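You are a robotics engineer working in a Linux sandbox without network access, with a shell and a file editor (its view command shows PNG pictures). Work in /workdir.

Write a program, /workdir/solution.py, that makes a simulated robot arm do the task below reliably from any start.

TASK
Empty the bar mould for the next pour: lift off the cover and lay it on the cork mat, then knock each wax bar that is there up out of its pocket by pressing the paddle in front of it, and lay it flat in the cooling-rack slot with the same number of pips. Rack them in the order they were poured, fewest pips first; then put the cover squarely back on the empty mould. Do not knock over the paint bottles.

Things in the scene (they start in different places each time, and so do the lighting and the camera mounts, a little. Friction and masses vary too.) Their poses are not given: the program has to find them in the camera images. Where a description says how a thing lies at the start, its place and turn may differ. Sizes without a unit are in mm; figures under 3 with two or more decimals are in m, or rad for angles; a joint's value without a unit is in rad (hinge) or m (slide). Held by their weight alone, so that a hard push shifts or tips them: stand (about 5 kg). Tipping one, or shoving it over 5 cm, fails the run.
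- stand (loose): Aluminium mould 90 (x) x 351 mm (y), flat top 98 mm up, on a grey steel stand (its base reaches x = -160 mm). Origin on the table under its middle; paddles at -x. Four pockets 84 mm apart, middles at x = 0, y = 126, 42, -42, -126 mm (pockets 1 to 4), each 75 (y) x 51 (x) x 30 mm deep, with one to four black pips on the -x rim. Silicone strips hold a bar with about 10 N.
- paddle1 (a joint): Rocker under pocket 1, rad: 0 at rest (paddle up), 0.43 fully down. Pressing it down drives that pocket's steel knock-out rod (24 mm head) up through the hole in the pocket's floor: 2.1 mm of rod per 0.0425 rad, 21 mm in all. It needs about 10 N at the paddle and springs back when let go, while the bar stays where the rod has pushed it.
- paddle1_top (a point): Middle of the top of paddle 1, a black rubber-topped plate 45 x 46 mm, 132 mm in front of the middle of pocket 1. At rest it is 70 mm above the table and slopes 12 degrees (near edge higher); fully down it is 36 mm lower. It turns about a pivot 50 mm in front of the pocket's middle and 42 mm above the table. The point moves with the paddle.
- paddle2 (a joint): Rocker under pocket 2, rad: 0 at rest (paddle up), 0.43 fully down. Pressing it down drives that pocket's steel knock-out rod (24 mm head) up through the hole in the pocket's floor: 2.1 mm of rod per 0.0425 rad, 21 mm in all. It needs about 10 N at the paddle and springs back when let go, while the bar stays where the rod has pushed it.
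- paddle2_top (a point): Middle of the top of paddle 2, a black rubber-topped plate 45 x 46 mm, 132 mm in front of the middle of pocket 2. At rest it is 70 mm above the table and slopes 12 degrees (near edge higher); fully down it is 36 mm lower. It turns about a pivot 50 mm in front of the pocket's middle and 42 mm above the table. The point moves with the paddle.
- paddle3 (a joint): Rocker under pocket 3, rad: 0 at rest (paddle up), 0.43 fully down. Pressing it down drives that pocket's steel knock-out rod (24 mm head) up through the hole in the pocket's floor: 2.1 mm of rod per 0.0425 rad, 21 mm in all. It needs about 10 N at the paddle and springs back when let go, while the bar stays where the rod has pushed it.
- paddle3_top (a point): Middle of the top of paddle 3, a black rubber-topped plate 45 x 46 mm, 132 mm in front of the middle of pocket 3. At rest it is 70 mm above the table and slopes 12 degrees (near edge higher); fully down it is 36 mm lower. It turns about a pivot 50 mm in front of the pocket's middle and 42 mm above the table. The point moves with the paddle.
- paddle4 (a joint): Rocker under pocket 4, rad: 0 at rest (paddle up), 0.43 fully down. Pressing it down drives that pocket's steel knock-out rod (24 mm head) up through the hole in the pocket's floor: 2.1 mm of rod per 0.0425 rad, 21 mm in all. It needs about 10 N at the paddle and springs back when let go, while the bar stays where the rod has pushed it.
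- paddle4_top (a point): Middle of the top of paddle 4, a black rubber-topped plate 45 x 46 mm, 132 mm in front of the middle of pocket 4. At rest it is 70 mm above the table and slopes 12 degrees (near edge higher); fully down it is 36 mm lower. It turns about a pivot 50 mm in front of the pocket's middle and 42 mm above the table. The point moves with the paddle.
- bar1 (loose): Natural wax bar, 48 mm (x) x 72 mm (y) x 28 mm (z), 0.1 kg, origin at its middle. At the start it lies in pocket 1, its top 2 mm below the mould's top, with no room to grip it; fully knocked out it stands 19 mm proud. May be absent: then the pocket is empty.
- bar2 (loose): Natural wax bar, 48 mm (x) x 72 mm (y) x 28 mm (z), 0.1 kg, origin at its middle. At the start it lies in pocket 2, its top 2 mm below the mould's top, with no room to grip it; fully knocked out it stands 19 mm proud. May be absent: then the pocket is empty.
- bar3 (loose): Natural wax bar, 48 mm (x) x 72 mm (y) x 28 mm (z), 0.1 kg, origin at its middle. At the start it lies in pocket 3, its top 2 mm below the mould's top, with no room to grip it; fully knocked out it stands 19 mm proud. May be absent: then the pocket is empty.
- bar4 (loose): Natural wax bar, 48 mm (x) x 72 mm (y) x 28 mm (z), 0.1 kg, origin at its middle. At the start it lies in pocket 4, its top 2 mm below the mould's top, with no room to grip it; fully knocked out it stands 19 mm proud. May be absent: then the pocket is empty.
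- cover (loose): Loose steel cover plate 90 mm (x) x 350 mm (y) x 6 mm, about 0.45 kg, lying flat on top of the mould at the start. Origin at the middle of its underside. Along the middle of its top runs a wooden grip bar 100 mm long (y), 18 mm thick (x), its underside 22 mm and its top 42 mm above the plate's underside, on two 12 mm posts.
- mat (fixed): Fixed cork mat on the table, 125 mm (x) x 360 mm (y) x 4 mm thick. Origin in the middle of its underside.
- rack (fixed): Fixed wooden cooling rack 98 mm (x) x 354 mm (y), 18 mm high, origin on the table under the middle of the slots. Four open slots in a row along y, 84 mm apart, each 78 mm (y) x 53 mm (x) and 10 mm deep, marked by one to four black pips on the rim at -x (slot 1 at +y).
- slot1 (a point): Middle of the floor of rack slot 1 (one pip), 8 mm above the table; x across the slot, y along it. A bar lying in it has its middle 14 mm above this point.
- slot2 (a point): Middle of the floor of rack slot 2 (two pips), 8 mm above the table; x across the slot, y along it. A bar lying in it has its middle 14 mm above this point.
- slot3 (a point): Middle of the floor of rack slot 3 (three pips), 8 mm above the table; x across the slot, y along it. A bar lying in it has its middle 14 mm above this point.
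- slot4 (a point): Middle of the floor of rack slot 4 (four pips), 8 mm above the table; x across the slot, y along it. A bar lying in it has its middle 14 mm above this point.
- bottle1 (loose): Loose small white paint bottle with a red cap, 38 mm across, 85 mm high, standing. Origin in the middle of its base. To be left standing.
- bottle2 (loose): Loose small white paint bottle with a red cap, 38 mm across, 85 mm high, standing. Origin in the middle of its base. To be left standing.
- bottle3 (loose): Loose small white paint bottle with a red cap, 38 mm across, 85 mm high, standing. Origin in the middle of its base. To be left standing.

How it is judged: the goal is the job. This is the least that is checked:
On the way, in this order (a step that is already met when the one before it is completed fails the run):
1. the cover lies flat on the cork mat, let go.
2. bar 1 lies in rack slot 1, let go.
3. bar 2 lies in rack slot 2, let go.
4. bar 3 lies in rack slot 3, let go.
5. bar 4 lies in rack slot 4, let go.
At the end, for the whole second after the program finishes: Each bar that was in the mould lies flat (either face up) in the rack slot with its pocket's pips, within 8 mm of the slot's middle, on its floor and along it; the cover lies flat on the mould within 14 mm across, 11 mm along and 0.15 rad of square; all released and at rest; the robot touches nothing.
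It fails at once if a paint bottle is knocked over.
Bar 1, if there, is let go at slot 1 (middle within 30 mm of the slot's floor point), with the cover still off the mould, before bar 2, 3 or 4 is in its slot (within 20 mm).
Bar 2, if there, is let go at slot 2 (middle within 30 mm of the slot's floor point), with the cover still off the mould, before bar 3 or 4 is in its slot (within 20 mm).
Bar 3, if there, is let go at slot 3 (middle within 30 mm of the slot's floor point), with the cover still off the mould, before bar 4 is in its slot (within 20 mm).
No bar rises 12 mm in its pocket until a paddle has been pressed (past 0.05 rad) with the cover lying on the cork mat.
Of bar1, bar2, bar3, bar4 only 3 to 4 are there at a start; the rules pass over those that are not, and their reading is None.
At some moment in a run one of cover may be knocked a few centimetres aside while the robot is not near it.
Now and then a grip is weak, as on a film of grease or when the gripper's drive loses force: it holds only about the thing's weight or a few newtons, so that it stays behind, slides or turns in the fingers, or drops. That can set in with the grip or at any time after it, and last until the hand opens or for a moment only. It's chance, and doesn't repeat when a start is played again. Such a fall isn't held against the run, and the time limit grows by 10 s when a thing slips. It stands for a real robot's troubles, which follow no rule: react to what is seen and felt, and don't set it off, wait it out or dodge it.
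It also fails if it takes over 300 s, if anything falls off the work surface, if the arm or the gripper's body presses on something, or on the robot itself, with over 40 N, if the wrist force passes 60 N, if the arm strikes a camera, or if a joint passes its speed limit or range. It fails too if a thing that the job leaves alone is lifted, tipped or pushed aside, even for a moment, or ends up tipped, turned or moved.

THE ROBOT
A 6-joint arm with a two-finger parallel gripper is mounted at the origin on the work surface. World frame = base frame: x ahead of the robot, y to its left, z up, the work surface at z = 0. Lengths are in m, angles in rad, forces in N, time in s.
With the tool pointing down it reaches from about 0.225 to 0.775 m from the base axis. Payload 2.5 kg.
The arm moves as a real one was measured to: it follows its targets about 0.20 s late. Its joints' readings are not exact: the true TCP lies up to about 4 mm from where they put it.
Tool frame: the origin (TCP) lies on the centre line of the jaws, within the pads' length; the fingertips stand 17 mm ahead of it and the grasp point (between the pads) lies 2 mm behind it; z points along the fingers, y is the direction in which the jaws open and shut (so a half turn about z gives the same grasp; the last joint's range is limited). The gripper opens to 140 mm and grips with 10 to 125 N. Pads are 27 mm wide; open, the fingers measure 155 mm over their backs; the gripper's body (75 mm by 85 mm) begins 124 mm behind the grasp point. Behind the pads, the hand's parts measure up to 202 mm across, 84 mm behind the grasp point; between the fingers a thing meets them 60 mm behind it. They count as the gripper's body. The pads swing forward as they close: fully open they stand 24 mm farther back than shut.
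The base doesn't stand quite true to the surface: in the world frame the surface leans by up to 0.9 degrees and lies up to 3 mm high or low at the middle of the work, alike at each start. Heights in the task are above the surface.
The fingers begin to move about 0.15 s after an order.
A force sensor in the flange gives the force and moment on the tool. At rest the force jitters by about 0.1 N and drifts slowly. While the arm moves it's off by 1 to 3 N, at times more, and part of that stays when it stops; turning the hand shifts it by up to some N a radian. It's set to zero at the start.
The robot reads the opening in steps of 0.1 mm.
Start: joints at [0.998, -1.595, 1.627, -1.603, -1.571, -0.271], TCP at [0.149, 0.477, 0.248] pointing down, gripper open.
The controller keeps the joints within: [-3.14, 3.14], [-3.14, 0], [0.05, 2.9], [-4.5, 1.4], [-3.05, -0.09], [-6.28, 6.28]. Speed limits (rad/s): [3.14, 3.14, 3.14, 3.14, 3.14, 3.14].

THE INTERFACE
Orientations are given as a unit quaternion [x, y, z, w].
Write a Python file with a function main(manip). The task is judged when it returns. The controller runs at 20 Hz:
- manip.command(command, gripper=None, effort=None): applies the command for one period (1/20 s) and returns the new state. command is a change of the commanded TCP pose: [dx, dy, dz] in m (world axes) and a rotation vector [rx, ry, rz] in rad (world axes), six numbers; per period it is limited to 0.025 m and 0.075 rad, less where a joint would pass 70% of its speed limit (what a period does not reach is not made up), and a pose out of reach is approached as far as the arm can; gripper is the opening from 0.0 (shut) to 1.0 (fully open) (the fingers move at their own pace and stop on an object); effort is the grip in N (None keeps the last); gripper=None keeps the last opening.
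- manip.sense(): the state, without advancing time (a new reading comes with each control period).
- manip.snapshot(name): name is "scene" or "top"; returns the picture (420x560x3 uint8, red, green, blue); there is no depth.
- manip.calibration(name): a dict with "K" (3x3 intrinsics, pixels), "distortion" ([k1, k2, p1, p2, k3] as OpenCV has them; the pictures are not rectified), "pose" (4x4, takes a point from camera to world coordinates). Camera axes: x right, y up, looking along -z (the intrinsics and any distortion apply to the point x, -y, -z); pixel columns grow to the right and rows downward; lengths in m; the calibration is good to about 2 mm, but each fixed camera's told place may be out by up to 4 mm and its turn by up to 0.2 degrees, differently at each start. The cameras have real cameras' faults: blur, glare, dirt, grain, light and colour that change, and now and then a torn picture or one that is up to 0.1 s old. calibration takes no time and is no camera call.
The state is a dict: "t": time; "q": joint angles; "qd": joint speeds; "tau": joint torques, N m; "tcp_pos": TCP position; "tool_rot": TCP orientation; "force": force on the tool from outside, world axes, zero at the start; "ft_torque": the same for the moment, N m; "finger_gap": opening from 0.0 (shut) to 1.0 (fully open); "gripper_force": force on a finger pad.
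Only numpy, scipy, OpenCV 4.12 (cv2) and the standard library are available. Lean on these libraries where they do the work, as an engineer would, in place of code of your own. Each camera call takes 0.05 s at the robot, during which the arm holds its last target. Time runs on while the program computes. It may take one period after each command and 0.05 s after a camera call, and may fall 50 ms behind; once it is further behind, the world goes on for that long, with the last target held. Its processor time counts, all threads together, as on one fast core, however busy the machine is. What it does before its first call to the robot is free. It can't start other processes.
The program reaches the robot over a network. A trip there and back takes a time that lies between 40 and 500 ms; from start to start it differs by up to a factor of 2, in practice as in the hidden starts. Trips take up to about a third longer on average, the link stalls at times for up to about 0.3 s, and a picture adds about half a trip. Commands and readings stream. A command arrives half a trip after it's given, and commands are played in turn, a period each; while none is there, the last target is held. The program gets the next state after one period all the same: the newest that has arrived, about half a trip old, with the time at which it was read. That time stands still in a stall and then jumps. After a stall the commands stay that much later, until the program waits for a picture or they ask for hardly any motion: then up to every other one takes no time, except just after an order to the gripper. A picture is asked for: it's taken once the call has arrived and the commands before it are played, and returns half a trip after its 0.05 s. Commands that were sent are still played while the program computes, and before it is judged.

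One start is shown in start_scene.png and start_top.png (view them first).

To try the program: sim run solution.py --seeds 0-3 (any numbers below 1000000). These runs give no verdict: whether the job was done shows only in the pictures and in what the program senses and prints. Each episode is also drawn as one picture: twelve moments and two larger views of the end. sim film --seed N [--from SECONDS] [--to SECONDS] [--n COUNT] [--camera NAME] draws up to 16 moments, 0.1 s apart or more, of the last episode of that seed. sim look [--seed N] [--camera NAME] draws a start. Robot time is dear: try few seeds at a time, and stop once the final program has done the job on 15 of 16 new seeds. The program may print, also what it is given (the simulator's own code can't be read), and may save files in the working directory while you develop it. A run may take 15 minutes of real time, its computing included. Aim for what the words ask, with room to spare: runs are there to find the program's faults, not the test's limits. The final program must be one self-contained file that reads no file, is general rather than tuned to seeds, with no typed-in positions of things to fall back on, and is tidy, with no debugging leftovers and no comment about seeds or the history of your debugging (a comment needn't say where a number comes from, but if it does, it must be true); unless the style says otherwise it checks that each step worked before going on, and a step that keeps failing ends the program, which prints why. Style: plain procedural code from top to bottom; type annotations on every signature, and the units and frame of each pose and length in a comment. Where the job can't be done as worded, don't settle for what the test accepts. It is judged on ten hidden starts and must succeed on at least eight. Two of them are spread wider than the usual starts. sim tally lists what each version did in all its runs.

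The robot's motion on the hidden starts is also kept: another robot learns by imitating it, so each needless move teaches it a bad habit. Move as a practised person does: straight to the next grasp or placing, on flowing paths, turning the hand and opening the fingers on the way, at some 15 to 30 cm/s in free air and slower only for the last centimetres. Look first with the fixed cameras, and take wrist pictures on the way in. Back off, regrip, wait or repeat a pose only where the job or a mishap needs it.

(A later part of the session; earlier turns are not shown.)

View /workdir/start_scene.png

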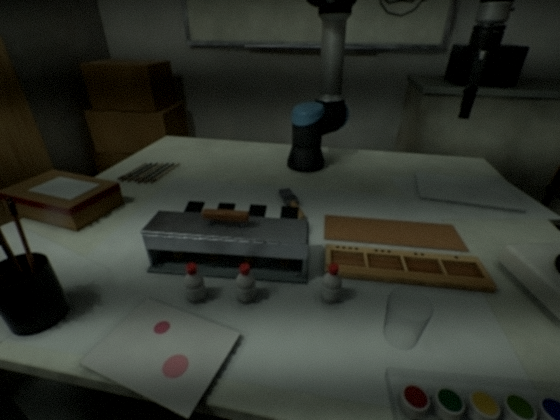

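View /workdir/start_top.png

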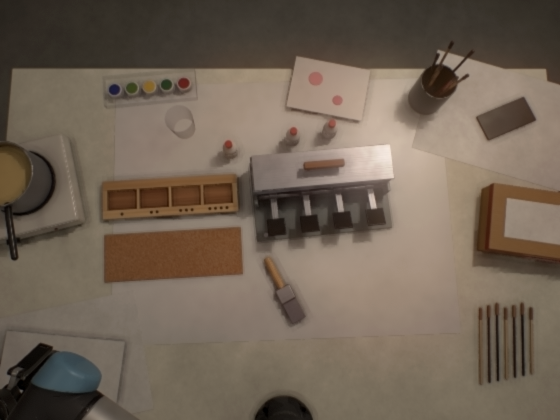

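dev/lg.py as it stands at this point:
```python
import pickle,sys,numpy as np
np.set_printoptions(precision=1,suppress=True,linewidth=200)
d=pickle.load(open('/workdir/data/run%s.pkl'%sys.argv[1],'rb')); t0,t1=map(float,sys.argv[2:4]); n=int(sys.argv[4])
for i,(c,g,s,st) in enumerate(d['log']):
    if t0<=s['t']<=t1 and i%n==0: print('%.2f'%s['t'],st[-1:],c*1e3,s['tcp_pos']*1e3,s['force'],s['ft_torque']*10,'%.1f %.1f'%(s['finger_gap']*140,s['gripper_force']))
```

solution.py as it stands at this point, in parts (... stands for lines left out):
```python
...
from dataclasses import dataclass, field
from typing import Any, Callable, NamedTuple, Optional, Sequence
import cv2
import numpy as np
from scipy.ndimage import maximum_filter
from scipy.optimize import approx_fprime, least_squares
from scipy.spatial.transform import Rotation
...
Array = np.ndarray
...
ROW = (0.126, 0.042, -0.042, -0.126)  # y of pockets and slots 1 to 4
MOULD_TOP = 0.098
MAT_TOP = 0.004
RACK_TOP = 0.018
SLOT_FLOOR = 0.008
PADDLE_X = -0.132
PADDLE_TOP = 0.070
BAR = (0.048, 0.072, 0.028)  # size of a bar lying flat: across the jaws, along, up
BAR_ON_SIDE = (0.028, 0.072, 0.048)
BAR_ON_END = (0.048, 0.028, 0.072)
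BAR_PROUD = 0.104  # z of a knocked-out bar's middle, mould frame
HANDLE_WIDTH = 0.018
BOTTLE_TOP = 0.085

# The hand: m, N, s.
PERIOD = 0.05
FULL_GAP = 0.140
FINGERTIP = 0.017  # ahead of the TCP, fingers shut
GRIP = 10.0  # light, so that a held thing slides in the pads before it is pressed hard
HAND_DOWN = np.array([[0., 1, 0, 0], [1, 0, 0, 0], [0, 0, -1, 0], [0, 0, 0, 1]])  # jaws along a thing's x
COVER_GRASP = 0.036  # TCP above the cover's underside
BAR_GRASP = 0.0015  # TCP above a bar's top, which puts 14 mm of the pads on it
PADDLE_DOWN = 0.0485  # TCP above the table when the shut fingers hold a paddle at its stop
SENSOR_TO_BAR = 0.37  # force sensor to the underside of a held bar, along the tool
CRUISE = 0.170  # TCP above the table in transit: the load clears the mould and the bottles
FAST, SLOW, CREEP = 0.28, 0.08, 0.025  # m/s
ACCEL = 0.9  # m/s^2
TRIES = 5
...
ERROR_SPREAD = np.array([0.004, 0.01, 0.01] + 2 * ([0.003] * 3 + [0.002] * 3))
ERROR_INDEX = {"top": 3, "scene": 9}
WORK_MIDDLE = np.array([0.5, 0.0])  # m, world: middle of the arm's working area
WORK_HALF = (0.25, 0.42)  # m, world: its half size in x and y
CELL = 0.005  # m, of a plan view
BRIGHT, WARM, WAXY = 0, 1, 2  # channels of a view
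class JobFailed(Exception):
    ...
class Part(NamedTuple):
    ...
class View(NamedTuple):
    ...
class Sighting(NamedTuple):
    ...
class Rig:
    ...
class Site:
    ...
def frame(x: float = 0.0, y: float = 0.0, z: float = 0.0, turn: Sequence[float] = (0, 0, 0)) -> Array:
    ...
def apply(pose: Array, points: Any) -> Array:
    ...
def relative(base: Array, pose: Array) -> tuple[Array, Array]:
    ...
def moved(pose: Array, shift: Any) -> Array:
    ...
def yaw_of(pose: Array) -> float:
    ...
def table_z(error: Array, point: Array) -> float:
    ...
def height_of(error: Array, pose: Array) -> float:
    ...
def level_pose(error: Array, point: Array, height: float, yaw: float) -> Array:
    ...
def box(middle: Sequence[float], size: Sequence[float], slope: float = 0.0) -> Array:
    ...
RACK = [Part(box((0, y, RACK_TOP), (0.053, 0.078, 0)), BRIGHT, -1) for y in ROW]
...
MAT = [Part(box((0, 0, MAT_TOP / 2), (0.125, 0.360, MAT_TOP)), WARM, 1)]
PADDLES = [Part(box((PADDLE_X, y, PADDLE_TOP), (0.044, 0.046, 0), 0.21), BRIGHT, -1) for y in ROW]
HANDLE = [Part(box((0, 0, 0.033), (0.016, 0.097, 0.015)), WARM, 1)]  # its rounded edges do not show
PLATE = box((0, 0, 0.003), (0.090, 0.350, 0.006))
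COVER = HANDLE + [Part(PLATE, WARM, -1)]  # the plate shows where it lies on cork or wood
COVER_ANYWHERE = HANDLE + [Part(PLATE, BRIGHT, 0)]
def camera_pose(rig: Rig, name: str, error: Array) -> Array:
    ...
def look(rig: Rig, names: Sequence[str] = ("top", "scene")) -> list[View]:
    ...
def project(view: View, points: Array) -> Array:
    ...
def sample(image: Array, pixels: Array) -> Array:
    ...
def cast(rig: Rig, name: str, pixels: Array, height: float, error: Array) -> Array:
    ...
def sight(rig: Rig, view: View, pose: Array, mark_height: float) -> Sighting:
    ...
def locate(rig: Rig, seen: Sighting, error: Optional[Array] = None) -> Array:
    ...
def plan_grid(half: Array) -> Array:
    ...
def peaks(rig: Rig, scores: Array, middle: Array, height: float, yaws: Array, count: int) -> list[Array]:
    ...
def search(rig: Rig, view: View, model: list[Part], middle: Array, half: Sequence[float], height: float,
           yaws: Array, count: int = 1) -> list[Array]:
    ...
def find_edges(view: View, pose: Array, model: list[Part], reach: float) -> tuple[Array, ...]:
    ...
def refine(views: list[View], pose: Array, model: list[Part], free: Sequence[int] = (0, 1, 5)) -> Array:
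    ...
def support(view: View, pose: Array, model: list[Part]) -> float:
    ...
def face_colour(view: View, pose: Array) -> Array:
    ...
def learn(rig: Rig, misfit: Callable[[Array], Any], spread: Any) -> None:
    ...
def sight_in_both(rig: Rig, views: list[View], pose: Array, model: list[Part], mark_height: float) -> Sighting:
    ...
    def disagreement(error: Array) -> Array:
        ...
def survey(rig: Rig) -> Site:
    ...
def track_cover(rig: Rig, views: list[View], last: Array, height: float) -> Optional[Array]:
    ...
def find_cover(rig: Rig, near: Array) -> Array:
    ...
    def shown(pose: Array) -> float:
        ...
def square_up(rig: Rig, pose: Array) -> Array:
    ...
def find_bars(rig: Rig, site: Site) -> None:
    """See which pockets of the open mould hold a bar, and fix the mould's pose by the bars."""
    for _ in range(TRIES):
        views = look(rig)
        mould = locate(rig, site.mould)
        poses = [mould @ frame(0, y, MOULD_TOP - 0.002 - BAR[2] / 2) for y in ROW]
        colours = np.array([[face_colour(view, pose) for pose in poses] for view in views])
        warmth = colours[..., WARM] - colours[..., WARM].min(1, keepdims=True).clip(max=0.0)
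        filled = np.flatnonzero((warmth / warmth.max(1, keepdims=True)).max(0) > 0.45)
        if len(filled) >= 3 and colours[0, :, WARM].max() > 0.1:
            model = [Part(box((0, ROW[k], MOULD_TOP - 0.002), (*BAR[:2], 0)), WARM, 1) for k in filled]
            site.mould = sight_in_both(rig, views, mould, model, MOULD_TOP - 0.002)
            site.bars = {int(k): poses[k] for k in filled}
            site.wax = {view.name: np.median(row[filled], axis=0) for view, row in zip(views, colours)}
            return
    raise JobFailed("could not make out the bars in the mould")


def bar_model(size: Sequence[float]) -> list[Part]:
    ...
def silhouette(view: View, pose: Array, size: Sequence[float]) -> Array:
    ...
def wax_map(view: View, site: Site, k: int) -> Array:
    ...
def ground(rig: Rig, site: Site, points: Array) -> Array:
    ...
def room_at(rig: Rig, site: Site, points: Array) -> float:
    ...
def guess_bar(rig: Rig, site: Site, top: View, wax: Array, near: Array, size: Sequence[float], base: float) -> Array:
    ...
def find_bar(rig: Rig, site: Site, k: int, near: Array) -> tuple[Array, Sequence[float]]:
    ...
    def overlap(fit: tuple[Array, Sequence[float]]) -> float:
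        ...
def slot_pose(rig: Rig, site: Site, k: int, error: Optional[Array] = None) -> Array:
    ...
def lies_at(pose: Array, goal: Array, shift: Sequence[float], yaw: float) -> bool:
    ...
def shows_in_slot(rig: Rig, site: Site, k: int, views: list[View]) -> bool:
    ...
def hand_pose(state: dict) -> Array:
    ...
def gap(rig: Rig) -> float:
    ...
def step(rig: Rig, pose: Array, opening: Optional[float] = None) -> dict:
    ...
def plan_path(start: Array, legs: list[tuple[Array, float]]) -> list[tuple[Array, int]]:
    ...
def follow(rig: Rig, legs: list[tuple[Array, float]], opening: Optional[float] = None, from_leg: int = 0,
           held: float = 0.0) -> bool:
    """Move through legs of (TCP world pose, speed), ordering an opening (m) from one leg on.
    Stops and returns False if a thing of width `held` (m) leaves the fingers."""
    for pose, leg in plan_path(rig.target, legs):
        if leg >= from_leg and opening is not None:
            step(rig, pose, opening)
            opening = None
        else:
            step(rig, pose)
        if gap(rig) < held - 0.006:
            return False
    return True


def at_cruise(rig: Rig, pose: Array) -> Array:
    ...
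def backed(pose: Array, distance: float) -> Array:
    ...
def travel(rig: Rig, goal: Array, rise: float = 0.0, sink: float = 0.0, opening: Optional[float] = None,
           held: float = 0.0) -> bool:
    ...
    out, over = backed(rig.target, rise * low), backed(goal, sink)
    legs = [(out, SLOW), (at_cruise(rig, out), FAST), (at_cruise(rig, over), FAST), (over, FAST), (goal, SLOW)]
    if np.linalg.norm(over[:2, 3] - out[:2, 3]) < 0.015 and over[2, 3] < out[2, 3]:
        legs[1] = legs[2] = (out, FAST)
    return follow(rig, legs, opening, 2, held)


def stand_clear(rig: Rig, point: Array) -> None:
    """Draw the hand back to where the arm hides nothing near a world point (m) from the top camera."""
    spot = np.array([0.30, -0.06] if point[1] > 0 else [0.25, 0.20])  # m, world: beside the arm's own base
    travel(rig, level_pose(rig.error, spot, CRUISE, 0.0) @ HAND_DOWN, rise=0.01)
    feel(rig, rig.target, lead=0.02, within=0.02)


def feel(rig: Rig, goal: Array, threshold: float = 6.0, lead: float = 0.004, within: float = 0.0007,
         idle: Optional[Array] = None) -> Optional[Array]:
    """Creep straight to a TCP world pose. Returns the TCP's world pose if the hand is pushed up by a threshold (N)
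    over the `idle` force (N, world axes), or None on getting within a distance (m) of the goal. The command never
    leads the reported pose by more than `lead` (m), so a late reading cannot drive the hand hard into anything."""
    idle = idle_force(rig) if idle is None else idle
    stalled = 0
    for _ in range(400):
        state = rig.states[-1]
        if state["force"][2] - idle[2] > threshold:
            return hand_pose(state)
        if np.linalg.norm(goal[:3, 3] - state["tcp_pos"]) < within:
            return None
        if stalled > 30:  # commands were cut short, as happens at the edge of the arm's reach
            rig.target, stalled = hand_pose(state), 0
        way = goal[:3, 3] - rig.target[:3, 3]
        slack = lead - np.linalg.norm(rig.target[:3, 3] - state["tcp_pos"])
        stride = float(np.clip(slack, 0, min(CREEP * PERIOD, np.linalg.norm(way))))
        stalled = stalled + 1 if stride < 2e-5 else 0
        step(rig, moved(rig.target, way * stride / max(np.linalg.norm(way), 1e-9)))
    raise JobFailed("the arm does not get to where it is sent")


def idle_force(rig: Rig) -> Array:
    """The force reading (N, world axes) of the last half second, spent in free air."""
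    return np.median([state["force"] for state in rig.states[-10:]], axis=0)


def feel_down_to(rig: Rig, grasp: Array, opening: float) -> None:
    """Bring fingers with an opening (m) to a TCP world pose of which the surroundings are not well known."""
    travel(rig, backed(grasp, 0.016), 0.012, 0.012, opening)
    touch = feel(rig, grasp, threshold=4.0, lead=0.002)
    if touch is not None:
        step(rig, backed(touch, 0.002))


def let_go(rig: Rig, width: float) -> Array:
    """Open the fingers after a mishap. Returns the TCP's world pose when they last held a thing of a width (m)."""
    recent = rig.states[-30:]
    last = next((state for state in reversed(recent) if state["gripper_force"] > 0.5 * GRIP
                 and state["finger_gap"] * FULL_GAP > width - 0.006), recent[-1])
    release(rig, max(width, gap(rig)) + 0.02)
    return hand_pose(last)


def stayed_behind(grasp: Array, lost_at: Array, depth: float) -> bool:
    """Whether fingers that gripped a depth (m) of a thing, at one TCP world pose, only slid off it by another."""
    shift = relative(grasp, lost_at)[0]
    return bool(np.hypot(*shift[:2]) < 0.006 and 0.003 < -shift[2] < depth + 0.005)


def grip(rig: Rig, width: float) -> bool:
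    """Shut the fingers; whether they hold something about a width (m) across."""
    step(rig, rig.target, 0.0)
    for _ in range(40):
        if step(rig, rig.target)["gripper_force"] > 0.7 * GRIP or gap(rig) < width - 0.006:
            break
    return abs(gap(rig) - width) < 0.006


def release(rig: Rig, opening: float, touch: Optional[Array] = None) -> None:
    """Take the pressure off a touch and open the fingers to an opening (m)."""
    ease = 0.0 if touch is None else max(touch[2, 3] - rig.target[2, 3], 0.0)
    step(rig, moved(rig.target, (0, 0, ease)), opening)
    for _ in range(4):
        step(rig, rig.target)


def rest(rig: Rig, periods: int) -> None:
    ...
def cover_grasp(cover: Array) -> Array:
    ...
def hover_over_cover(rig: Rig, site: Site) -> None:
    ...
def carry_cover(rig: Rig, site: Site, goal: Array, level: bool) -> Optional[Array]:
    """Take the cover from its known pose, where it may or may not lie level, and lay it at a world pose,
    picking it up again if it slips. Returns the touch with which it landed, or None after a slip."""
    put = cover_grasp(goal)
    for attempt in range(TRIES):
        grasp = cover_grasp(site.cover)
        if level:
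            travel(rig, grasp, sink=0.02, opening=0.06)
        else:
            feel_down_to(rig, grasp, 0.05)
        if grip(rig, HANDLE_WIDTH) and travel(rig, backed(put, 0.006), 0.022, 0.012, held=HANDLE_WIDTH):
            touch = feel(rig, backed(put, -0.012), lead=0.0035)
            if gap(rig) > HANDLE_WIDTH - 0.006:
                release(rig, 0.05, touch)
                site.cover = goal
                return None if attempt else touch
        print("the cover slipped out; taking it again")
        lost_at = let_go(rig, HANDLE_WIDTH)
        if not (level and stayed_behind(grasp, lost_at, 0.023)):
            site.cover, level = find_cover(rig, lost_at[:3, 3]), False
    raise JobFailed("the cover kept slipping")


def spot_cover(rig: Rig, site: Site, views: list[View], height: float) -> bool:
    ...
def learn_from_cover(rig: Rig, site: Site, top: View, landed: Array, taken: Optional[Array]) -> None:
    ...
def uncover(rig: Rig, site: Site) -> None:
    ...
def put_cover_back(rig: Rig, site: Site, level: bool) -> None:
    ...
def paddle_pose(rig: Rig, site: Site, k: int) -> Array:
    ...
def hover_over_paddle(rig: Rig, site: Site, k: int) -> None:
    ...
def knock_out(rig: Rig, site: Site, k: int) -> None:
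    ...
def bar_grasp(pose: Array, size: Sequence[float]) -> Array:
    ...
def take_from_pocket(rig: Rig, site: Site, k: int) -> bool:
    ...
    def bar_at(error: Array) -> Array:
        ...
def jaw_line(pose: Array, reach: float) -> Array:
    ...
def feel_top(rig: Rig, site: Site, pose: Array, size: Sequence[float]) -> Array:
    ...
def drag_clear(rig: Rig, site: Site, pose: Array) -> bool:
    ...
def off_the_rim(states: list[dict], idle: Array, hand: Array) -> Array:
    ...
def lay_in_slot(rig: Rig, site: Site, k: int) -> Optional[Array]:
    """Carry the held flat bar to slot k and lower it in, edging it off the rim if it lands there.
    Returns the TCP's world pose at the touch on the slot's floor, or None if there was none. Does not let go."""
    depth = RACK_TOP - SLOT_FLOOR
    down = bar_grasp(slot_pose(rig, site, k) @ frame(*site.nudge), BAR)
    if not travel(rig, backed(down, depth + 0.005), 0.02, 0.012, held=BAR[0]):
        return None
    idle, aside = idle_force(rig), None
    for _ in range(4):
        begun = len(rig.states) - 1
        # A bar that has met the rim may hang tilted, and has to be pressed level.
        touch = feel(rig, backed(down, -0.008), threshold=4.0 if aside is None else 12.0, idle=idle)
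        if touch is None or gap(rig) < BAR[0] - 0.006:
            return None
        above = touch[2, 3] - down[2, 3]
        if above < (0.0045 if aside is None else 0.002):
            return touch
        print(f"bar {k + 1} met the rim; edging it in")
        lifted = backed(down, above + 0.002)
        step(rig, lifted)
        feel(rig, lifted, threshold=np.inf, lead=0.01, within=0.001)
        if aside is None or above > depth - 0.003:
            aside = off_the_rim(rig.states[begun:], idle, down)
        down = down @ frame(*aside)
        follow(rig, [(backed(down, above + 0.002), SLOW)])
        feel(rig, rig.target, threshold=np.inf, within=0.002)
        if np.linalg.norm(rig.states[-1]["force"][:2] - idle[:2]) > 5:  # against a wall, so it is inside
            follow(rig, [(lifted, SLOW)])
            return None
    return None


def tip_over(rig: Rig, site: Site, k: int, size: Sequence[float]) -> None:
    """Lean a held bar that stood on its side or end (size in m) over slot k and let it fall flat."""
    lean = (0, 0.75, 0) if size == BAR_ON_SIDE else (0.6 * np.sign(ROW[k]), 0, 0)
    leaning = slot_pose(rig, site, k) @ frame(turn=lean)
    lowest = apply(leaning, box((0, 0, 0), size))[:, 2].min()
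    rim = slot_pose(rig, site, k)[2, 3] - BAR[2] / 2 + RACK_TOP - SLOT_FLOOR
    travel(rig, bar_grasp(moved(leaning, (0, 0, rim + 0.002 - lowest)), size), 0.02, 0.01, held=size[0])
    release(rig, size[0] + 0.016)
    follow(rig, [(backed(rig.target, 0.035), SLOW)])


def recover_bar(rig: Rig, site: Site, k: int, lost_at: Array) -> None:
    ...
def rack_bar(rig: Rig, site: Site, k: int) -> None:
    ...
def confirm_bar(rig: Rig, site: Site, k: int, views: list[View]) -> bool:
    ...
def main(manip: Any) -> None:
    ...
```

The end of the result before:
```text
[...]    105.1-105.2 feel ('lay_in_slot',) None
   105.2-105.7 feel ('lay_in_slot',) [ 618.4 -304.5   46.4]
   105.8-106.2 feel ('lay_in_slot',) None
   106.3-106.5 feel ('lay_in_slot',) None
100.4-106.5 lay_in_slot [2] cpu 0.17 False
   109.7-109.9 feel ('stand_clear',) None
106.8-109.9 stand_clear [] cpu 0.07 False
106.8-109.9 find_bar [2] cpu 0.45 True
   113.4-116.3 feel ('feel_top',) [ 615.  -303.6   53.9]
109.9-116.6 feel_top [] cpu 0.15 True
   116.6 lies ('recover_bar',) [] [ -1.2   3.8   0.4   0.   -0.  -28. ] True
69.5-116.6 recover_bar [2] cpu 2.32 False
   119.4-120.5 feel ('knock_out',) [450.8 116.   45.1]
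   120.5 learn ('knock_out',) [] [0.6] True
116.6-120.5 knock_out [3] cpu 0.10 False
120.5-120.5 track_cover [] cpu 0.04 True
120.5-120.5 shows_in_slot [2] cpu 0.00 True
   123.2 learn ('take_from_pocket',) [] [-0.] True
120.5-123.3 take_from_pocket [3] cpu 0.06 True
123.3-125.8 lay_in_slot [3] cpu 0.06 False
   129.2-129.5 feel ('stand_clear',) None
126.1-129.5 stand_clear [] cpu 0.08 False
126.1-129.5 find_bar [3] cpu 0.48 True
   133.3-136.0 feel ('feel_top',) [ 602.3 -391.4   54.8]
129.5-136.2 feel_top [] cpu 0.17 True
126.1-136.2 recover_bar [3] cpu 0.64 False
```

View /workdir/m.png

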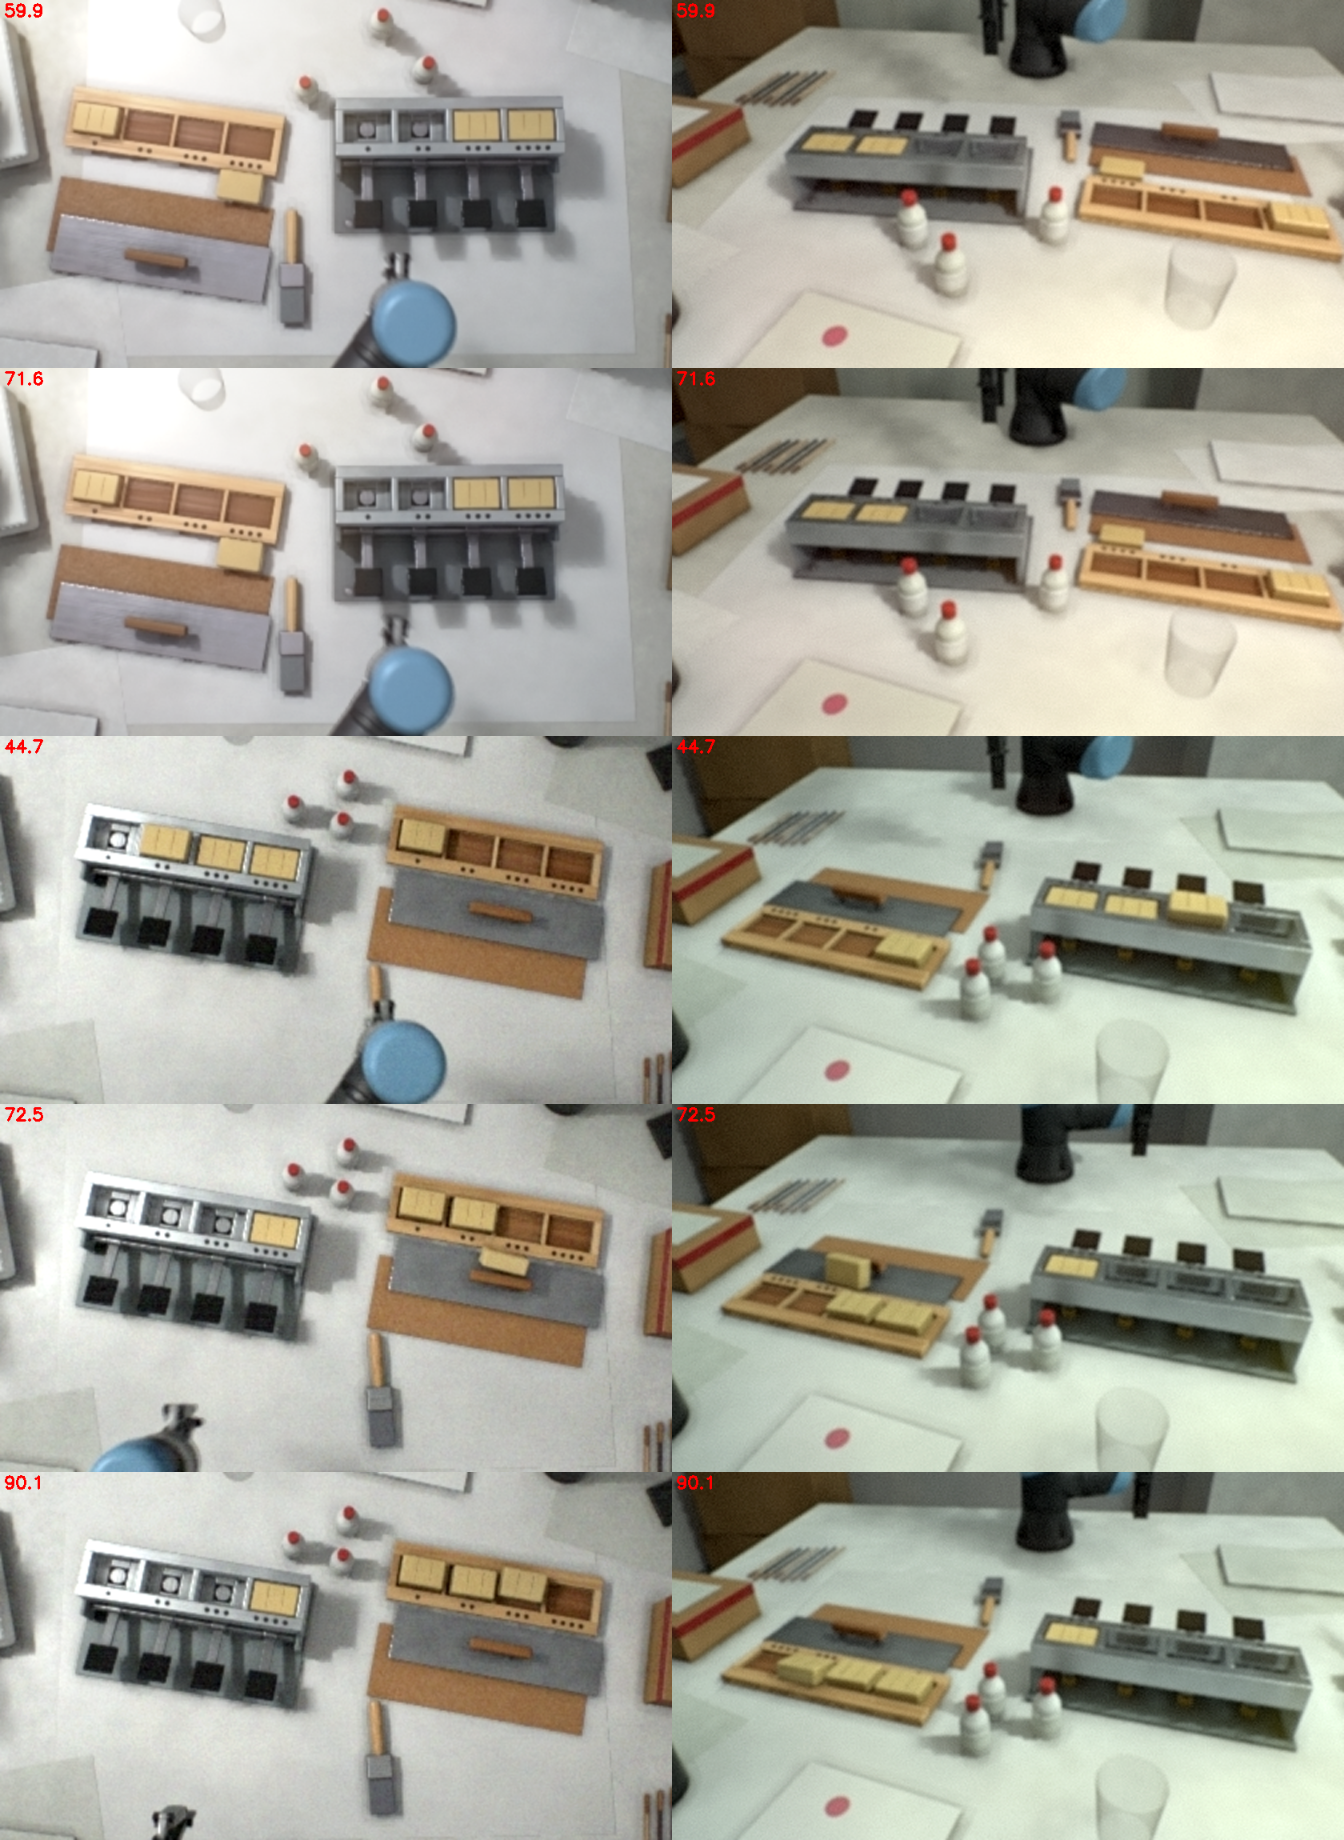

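```bash
cd /workdir; python dev/lg.py 49593 69.0 69.9 1; python dev/lg.py 17030 41.5 42.5 1; python dev/lg.py 17030 101.8 104.8 2 | cut -c1-130; python - <<'E'
import pickle,numpy as np
d=pickle.load(open('data/run17030.pkl','rb'))
L=[(np.hypot(*s['tcp_pos'][:2]),s['tcp_pos'][2],s['q'][2]) for c,g,s,st in d['log'] if abs(s['tool_rot'][2])+abs(s['tool_rot'][3])<.02]
L=np.array(L); from scipy.optimize import least_squares
f=lambda p,r,z:np.hypot(np.sqrt(r**2-.1333**2)-p[0],z+p[1])
D=lambda q:np.sqrt(.425**2+.3922**2+2*.425*.3922*np.cos(q))
r=least_squares(lambda p:f(p,L[:,0],L[:,1])-D(L[:,2]),[.1,.2]);print(r.x,np.abs(r.fun).max(),L[:,2].min())
for rr in(.72,.76,.8): print(rr,[round(np.arccos((f(r.x,rr,z)**2-.425**2-.3922**2)/2/.425/.3922),2) for z in(.04,.12,.17)])
E
```

```text
69.00 ('feel',) [474.7 181.   26. ] [474.6 181.   27.8] [-0.1 -0.   0.3] [ 0.2  0.2 -0. ] 66.0 0.0
69.04 ('feel',) [474.7 181.   25.8] [474.6 181.   27.6] [0.  0.1 0.5] [ 0.3  0.3 -0. ] 66.0 0.0
69.10 ('feel',) [474.7 181.   25.6] [474.6 181.   27.3] [ 0.1 -0.3  0.3] [0.1 0.4 0. ] 66.0 0.0
69.15 ('feel',) [474.7 181.   25.3] [474.6 181.   27. ] [ 0.1 -0.   0.4] [ 0.2  0.1 -0.1] 66.0 0.0
69.20 ('feel',) [474.7 181.   25. ] [474.6 181.   26.7] [-0.1 -0.3  0. ] [ 0.3  0.2 -0.1] 66.0 0.0
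69.25 ('feel',) [474.7 181.   24.8] [474.7 181.   26.5] [-1.6 -0.4  4.4] [-1.   3.7 -0.2] 66.0 2.2
69.30 ('recover_bar',) [474.7 181.   28.5] [474.8 181.   26.4] [-3.8 -0.5  8.9] [-2.5  9.8 -0.6] 66.0 4.4
69.34 ('grip',) [474.7 181.   28.5] [474.8 181.   26.4] [-5.5 -1.  12.4] [-3.7 14.3 -1. ] 66.0 6.2
69.40 ('grip',) [474.7 181.   28.5] [474.9 181.   26.3] [-7.8 -1.1 17.6] [-5.3 20.7 -0.8] 66.0 8.6
69.45 ('release',) [474.7 181.   28.5] [475.  181.   26.2] [-9.4 -1.2 19.5] [-6.1 24.2 -1.1] 66.0 9.8
69.50 ('release',) [474.7 181.   28.5] [474.8 181.   26.5] [-4.6 -0.6  6.7] [-2.7 12.6 -0.8] 66.0 3.3
69.55 ('release',) [474.7 181.   28.5] [474.7 181.   26.8] [-0.3 -0.1 -0.2] [0.1 0.1 0. ] 66.0 0.0
69.60 ('release',) [474.7 181.   28.5] [474.7 181.   27.3] [-0.3  0.  -0.1] [ 0.3 -0.1 -0. ] 63.6 0.0
69.65 ('release',) [474.7 181.   28.5] [475.3 181.   28.1] [ 6.3 -0.9  7. ] [ -2.9 -21.9   0.5] 52.1 3.1
69.70 ('travel',) [474.7 181.   29.6] [475.5 181.   28.6] [-0.6 -0.1 -0.5] [-0.3  0.5  0.1] 49.6 0.0
69.75 ('travel',) [474.7 181.1  32.8] [474.8 181.   28.3] [-0.3  0.5 -0.2] [0.3 0.6 0.2] 61.4 0.0
69.81 ('travel',) [474.7 181.1  36.8] [474.7 181.   28.3] [-0.6  0.2 -0.2] [0.2 0.4 0. ] 75.8 0.0
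69.85 ('travel',) [474.7 181.1  41.1] [474.7 181.   28.4] [-0.3  0.3 -0.3] [0.1 0.2 0.1] 84.8 0.0
69.90 ('travel',) [474.7 181.1  47.3] [474.6 181.   28.6] [-0.4  0.6 -0.5] [ 0.3  0.1 -0.1] 86.0 0.0
41.52 ('grip',) [605.6 263.6 113.9] [605.6 263.6 113.9] [ 0.1 -0.2  0.4] [ 0.   0.1 -0.1] 51.6 0.0
41.57 ('grip',) [605.6 263.6 113.9] [605.6 263.6 113.9] [ 0.2 -0.   0.3] [ 0.1  0.  -0. ] 50.2 0.0
41.62 ('grip',) [605.6 263.6 113.9] [605.7 263.6 113.9] [ 1.  -0.   0.8] [-0.2 -2.7 -0. ] 48.7 0.4
41.67 ('grip',) [605.6 263.6 113.9] [605.8 263.6 114. ] [1.3 0.  0.7] [-0.2 -4.5  0.6] 47.5 8.9
41.72 ('take_from_pocket',) [606.  263.5 113.9] [605.8 263.6 114.1] [ 1.3 -0.1  1.1] [-0.3 -4.8  0.6] 47.5 10.1
41.77 ('travel',) [606.  263.6 115. ] [605.8 263.6 114.1] [ 1.1 -0.2  0.9] [-0.3 -4.7  0.6] 47.5 10.1
41.83 ('travel',) [606.  263.6 118.2] [605.8 263.6 114.1] [ 1.3 -0.   1. ] [-0.6 -4.5  0.5] 47.5 10.1
41.87 ('travel',) [606.  263.6 122.2] [605.9 263.6 114. ] [ 1.1 -0.1  0.8] [-0.5 -4.7  0.7] 47.5 10.1
41.92 ('travel',) [606.  263.7 126.1] [605.9 263.5 114.1] [1.2 0.2 0.2] [ 0.  -4.6  0.8] 47.5 10.0
41.97 ('travel',) [606.  263.7 130. ] [605.9 263.5 114.3] [ 1.3  0.2 -0.8] [-0.4 -4.4  0.7] 47.7 6.3
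42.02 ('travel',) [606.  263.8 134. ] [605.9 263.5 115.2] [ 0.9  0.1 -0.6] [-0.6 -4.1  0.6] 47.7 5.1
42.07 ('travel',) [606.  263.1 139. ] [605.9 263.5 117.1] [ 0.7  0.5 -0.8] [-0.5 -3.6  0.7] 47.7 4.9
42.12 ('travel',) [606.2 260.1 145.6] [606.  263.6 119.6] [ 0.7  0.1 -0.8] [-0.2 -3.1  0.5] 47.7 4.5
42.16 ('travel',) [606.5 253.4 152. ] [606.  263.6 122.2] [ 1.1 -0.2 -0.9] [-0.2 -2.5  0.5] 47.7 4.2
42.22 ('travel',) [607.  243.2 157.2] [606.  263.6 126.2] [ 1.2  0.2 -0.7] [-0.  -2.1  0.4] 47.7 3.4
42.27 ('travel',) [607.6 230.3 160.9] [606.  263.4 130.1] [ 0.7 -0.1 -0.4] [0.8 0.3 0.1] 40.4 0.0
42.32 ('release',) [607.6 230.3 160.9] [606.  262.5 134.6] [ 0.1  0.6 -0.6] [ 1.4 -0.   0.1] 20.1 0.0
42.35 ('release',) [607.6 230.3 160.9] [606.1 261.1 138. ] [ 0.7  0.7 -0.6] [2.  0.3 0. ] 6.6 0.0
42.42 ('release',) [607.6 230.3 160.9] [606.5 255.4 145.1] [ 0.2  1.4 -0.6] [2.2 0.4 0. ] 0.0 0.0
42.47 ('release',) [607.6 230.3 160.9] [606.9 248.8 150.1] [-0.3 -0.4 -0. ] [-0.4  0.1  0. ] 0.0 0.0
101.85 ('feel',) [ 615.5 -307.7   46.1] [ 615.5 -307.6   49.6] [ 0.  -0.1 -0.6] [0.2 0.1 0.1] 49.9 9.7
101.96 ('feel',) [ 615.5 -307.7   45. ] [ 615.5 -307.6   48.4] [-0.1  0.1 -0.6] [ 0.2  0.3 -0. ] 49.9 9.7
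102.06 ('feel',) [ 615.5 -307.7   43.8] [ 615.5 -307.6   47.1] [-0.2 -0.1 -0. ] [0.8 0.3 0. ] 49.9 9.8
102.16 ('lay_in_slot',) [ 615.5 -307.7   48.8] [ 615.7 -307.8   46.6] [-2.4  2.4 11.5] [ 7.6 10.1 -0.4] 49.9 10.3
102.26 ('feel',) [ 615.5 -307.7   48.8] [ 616. -308.   46.] [-0.4  1.6 11.8] [4.6 3.4 0.4] 49.9 9.9
102.36 ('feel',) [ 615.5 -307.7   48.8] [ 615.8 -307.9   46.4] [ 0.1 -0.1 -0.5] [-0.  -0.1  0.1] 49.9 9.7
102.46 ('feel',) [ 615.5 -307.7   48.8] [ 615.5 -307.7   47.4] [ 0.2  0.  -0.8] [0.3 0.2 0.1] 49.9 9.7
102.56 ('lay_in_slot',) [ 616.1 -307.3   48.8] [ 615.5 -307.7   48.2] [ 0.2  0.  -0.7] [0.2 0.1 0. ] 49.9 9.7
102.66 ('lay_in_slot',) [ 618.1 -306.1   48.8] [ 615.5 -307.7   48.5] [ 0.3 -0.1 -0.8] [ 0.4  0.  -0. ] 49.9 9.7
102.77 ('feel',) [ 618.1 -306.1   48.8] [ 615.8 -307.4   48.6] [-0.3  0.  -0.7] [0.1 0.4 0.1] 49.9 9.7
102.87 ('feel',) [ 618.1 -306.1   48.8] [ 616.8 -306.8   48.7] [-0.1 -0.1 -1.2] [ 0.4 -0.   0. ] 49.9 9.7
102.96 ('feel',) [ 618.1 -306.1   46.3] [ 617.5 -306.4   48.7] [-0.1 -0.1 -1. ] [ 0.5  0.2 -0. ] 49.9 9.7
103.06 ('feel',) [ 618.1 -306.1   44.7] [ 617.8 -306.2   48.6] [-0.3 -0.2 -1.4] [0.4 0.3 0.1] 49.9 9.7
103.16 ('feel',) [ 618.1 -306.2   44.3] [ 618.  -306.1   47.7] [-0.3  0.3 -0.4] [0.4 0.1 0.2] 49.9 9.7
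103.26 ('feel',) [ 618.1 -306.2   43.2] [ 618.  -306.1   46.1] [-0.4  0.7  3.6] [ 2.5  1.6 -0.1] 49.9 10.0
103.36 ('feel',) [ 618.1 -306.2   41.9] [ 618.3 -306.3   45.8] [-2.2  2.3 11.1] [ 7.4 10.8 -0.3] 49.9 10.3
103.46 ('feel',) [ 618.1 -306.1   47.8] [ 618.5 -306.4   45.2] [-0.6  1.5 10.2] [4.6 3.8 0.2] 49.9 9.6
103.56 ('feel',) [ 618.1 -306.1   47.8] [ 618.7 -306.4   44.7] [-0.6  1.5 11.1] [4.6 2.7 0.3] 49.9 9.6
103.66 ('feel',) [ 618.1 -306.1   47.8] [ 618.1 -306.1   45.5] [-0.4  0.3 -1. ] [ 0.4  0.3 -0.1] 49.8 9.7
103.77 ('feel',) [ 618.1 -306.1   47.8] [ 618.1 -306.1   46.8] [ 0.3  0.6 -1.1] [0.2 0.2 0.1] 49.8 9.7
103.86 ('lay_in_slot',) [ 618.7 -305.9   47.8] [ 618.1 -306.2   47.5] [-0.2  0.3 -1.1] [ 0.5  0.6 -0. ] 47.8 10.7
103.96 ('lay_in_slot',) [ 620.9 -305.2   47.8] [ 618.1 -306.1   47.6] [ 0.   0.2 -1.1] [0.3 0.2 0.1] 47.8 10.7
104.06 ('feel',) [ 620.9 -305.2   47.8] [ 618.3 -306.    47.6] [ 0.   0.2 -1.3] [0.2 0.6 0.1] 47.8 10.7
104.17 ('feel',) [ 620.9 -305.2   47.8] [ 619.5 -305.6   47.7] [ 0.5  0.4 -1. ] [ 0.2 -0.1  0. ] 47.8 10.7
104.25 ('feel',) [ 620.9 -305.2   45.3] [ 620.2 -305.4   47.7] [ 0.   0.2 -0.7] [ 0.4 -0.   0.1] 47.8 10.7
104.37 ('feel',) [ 620.9 -305.2   43.7] [ 620.7 -305.2   47.6] [-0.3  0.5 -0.5] [0.4 0.2 0.1] 47.8 10.8
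104.46 ('feel',) [ 620.9 -305.2   43.4] [ 621.  -305.4   47.2] [-3.3  2.1 11.1] [ 5.5  9.2 -0.1] 47.8 12.3
104.56 ('feel',) [ 620.9 -305.2   49.2] [ 621.5 -305.7   46.8] [-5.1  3.6 18.8] [ 7.9 13.9 -0.1] 47.8 13.9
104.66 ('feel',) [ 620.9 -305.2   49.2] [ 621.6 -305.8   46.5] [-3.7  2.1 16. ] [ 4.3  9.3 -0.2] 47.8 14.9
104.72 ('feel',) [ 620.9 -305.2   49.2] [ 621.4 -305.7   47. ] [ 0.4 -0.2  1.3] [-1.1 -1.4 -0. ] 47.8 12.9
104.72 ('feel',) [ 620.9 -305.2   49.2] [ 621.4 -305.7   47. ] [ 0.4 -0.2  1.3] [-1.1 -1.4 -0. ] 47.8 12.9
[0.10100066 0.1654807 ] 0.009587870323548797 1.221528
0.72 [np.float64(1.34), np.float64(1.22), np.float64(1.12)]
0.76 [np.float64(1.18), np.float64(1.05), np.float64(0.94)]
0.8 [np.float64(1.0), np.float64(0.85), np.float64(0.72)]
```

```bash
cd /workdir; python - <<'E'
s=open('solution.py').read()
def rep(a,b,n=1):
    global s
    assert s.count(a)>=1,a
    s=s.replace(a,b)
def block(a,b,new):
    global s
    i=s.index(a); j=s.index(b,i); s=s[:i]+new+s[j:]
block("def grip(","def release",'''def grip(rig: Rig, width: float) -> bool:
    """Shut the fingers; whether they come to rest on something about a width (m) across."""
    step(rig, rig.target, 0.0)
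    for _ in range(40):
        before, now = rig.states[-1], step(rig, rig.target)
        still = now["t"] > before["t"] and abs(now["finger_gap"] - before["finger_gap"]) * FULL_GAP < 0.0005
        if gap(rig) < width - GAP_PLAY or (gap(rig) < width + GAP_PLAY and still and now["gripper_force"] > 1):
            break
    return abs(gap(rig) - width) < GAP_PLAY


''')
rep("FINGERTIP = ","GAP_PLAY = 0.006  # the opening on a held thing is its width to within this\nFINGERTIP = ")
rep("held - 0.006","held - GAP_PLAY");rep("HANDLE_WIDTH - 0.006","HANDLE_WIDTH - GAP_PLAY");rep("gap(rig) < BAR[0] - 0.006","gap(rig) < BAR[0] - GAP_PLAY")
rep("""state["gripper_force"] > 0.5 * GRIP
                 and state["finger_gap"] * FULL_GAP > width - 0.006)""","""state["gripper_force"] > 1
                 and state["finger_gap"] * FULL_GAP > width - GAP_PLAY)""")
rep("""        step(rig, backed(touch, 0.002))
""","""        step(rig, backed(touch, 0.0025))
        rest(rig, 4)
""")
rep("    feel(rig, rig.target, lead=0.02, within=0.02)","    catch_up(rig, 0.02)")
rep("feel(rig, lifted, threshold=np.inf, lead=0.01, within=0.001)","catch_up(rig, 0.001)")
rep("feel(rig, rig.target, threshold=np.inf, within=0.002)","catch_up(rig, 0.0015)")
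rep("def stand_clear",'''def catch_up(rig: Rig, within: float) -> None:
    """Hold the target until the TCP is reported within a distance (m) of it; failing that, go on from where it is."""
    for _ in range(30):
        if np.linalg.norm(step(rig, rig.target)["tcp_pos"] - rig.target[:3, 3]) < within:
            return
    rig.target = hand_pose(rig.states[-1])


def stand_clear''')
block("def feel(","def idle_force",'''def feel(rig: Rig, goal: Array, threshold: float = 6.0, lead: float = 0.004,
         idle: Optional[Array] = None) -> Optional[Array]:
    """Creep straight to a TCP world pose. Returns the TCP's world pose if the hand is pushed up by a threshold (N)
    over the `idle` force (N, world axes), or None on arrival. The command never leads the reported pose by
    more than `lead` (m), so a late reading cannot drive the hand hard into anything."""
    idle = idle_force(rig) if idle is None else idle
    stalled = 0
    for _ in range(500):
        state = rig.states[-1]
        if state["force"][2] - idle[2] > threshold:
            return hand_pose(state)
        if np.linalg.norm(goal[:3, 3] - state["tcp_pos"]) < 0.001:
            return None
        if stalled > 30:  # the controller cut some commands short: go on from where the arm is
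            rig.target, stalled = hand_pose(state), 0
        way = goal[:3, 3] - rig.target[:3, 3]
        slack = lead - np.linalg.norm(rig.target[:3, 3] - state["tcp_pos"])
        stride = float(np.clip(slack, 0, min(CREEP * PERIOD, np.linalg.norm(way))))
        stalled = stalled + 1 if stride < 2e-5 else 0
        step(rig, moved(rig.target, way * stride / max(np.linalg.norm(way), 1e-9)))
    raise JobFailed("the arm does not get to where it is sent")


''')
rep("lean = (0, 0.75, 0)","lean = (0, -0.75, 0)")
rep("warmth / warmth.max(1, keepdims=True))","warmth / warmth.max(1, keepdims=True).clip(min=0.25))")
rep(" and colours[0, :, WARM].max() > 0.1","")
open('solution.py','w').write(s)
E
cat >> dev/mk.py <<'E'
E
python dev/mk.py; sim run dev/rec.py --seeds 8-15 | grep -v drawn
```

```text
seed 8: ran (69.07 s, 0.37 s of it while the program computed)
  peaks (forces smoothed over 0.04 s; joint_speed as a share of its limit): {'wrist_N': 35.36, 'joint_speed': 0.25}
  printed:
    ID 30224
    5.0 the cover slipped out; taking it again
    67.5 done: bars [1, 2, 3, 4] are racked and the cover is back on
seed 9: ran (61.83 s, 0.58 s of it while the program computed)
  peaks (forces smoothed over 0.04 s; joint_speed as a share of its limit): {'wrist_N': 35.89, 'joint_speed': 0.29}
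  printed:
    ID 851
    60.3 done: bars [1, 3, 4] are racked and the cover is back on
seed 10: stopped at 55.23 s: the force at the wrist passed 60 N (55.23 s, 0.38 s of it while the program computed)
  peaks (forces smoothed over 0.04 s; joint_speed as a share of its limit): {'wrist_N': 61.02, 'joint_speed': 0.26}
  printed:
    ID 76141
    53.6 the cover is not square on the mould; laying it again
seed 11: ran (57.04 s, 0.34 s of it while the program computed)
  peaks (forces smoothed over 0.04 s; joint_speed as a share of its limit): {'wrist_N': 33.92, 'joint_speed': 0.26}
  printed:
    ID 90121
    55.5 done: bars [1, 2, 4] are racked and the cover is back on
seed 12: ran (80.56 s, 0.38 s of it while the program computed)
  peaks (forces smoothed over 0.04 s; joint_speed as a share of its limit): {'wrist_N': 36.95, 'joint_speed': 0.26}
  printed:
    ID 16721
    12.4 the cover is not squarely on the mat; laying it again
    38.9 bar 2 stayed in its pocket; taking it again
    79.0 done: bars [1, 2, 3, 4] are racked and the cover is back on
seed 13: ran (71.24 s, 0.35 s of it while the program computed)
  peaks (forces smoothed over 0.04 s; joint_speed as a share of its limit): {'wrist_N': 33.37, 'joint_speed': 0.26}
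  printed:
    ID 52961
    18.7 bar 1 stayed in its pocket; taking it again
    58.6 the cover is not square on the mould; laying it again
    64.1 the cover is not square on the mould; laying it again
    69.7 done: bars [1, 2, 3] are racked and the cover is back on
seed 14: ran (54.89 s, 0.37 s of it while the program computed)
  peaks (forces smoothed over 0.04 s; joint_speed as a share of its limit): {'wrist_N': 33.84, 'joint_speed': 0.28}
  printed:
    ID 24639
    53.4 done: bars [1, 2, 3] are racked and the cover is back on
seed 15: ran (69.1 s, 0.36 s of it while the program computed)
  peaks (forces smoothed over 0.04 s; joint_speed as a share of its limit): {'wrist_N': 40.48, 'joint_speed': 0.26}
  printed:
    ID 73064
    67.5 done: bars [1, 2, 3, 4] are racked and the cover is back on
8 run
```

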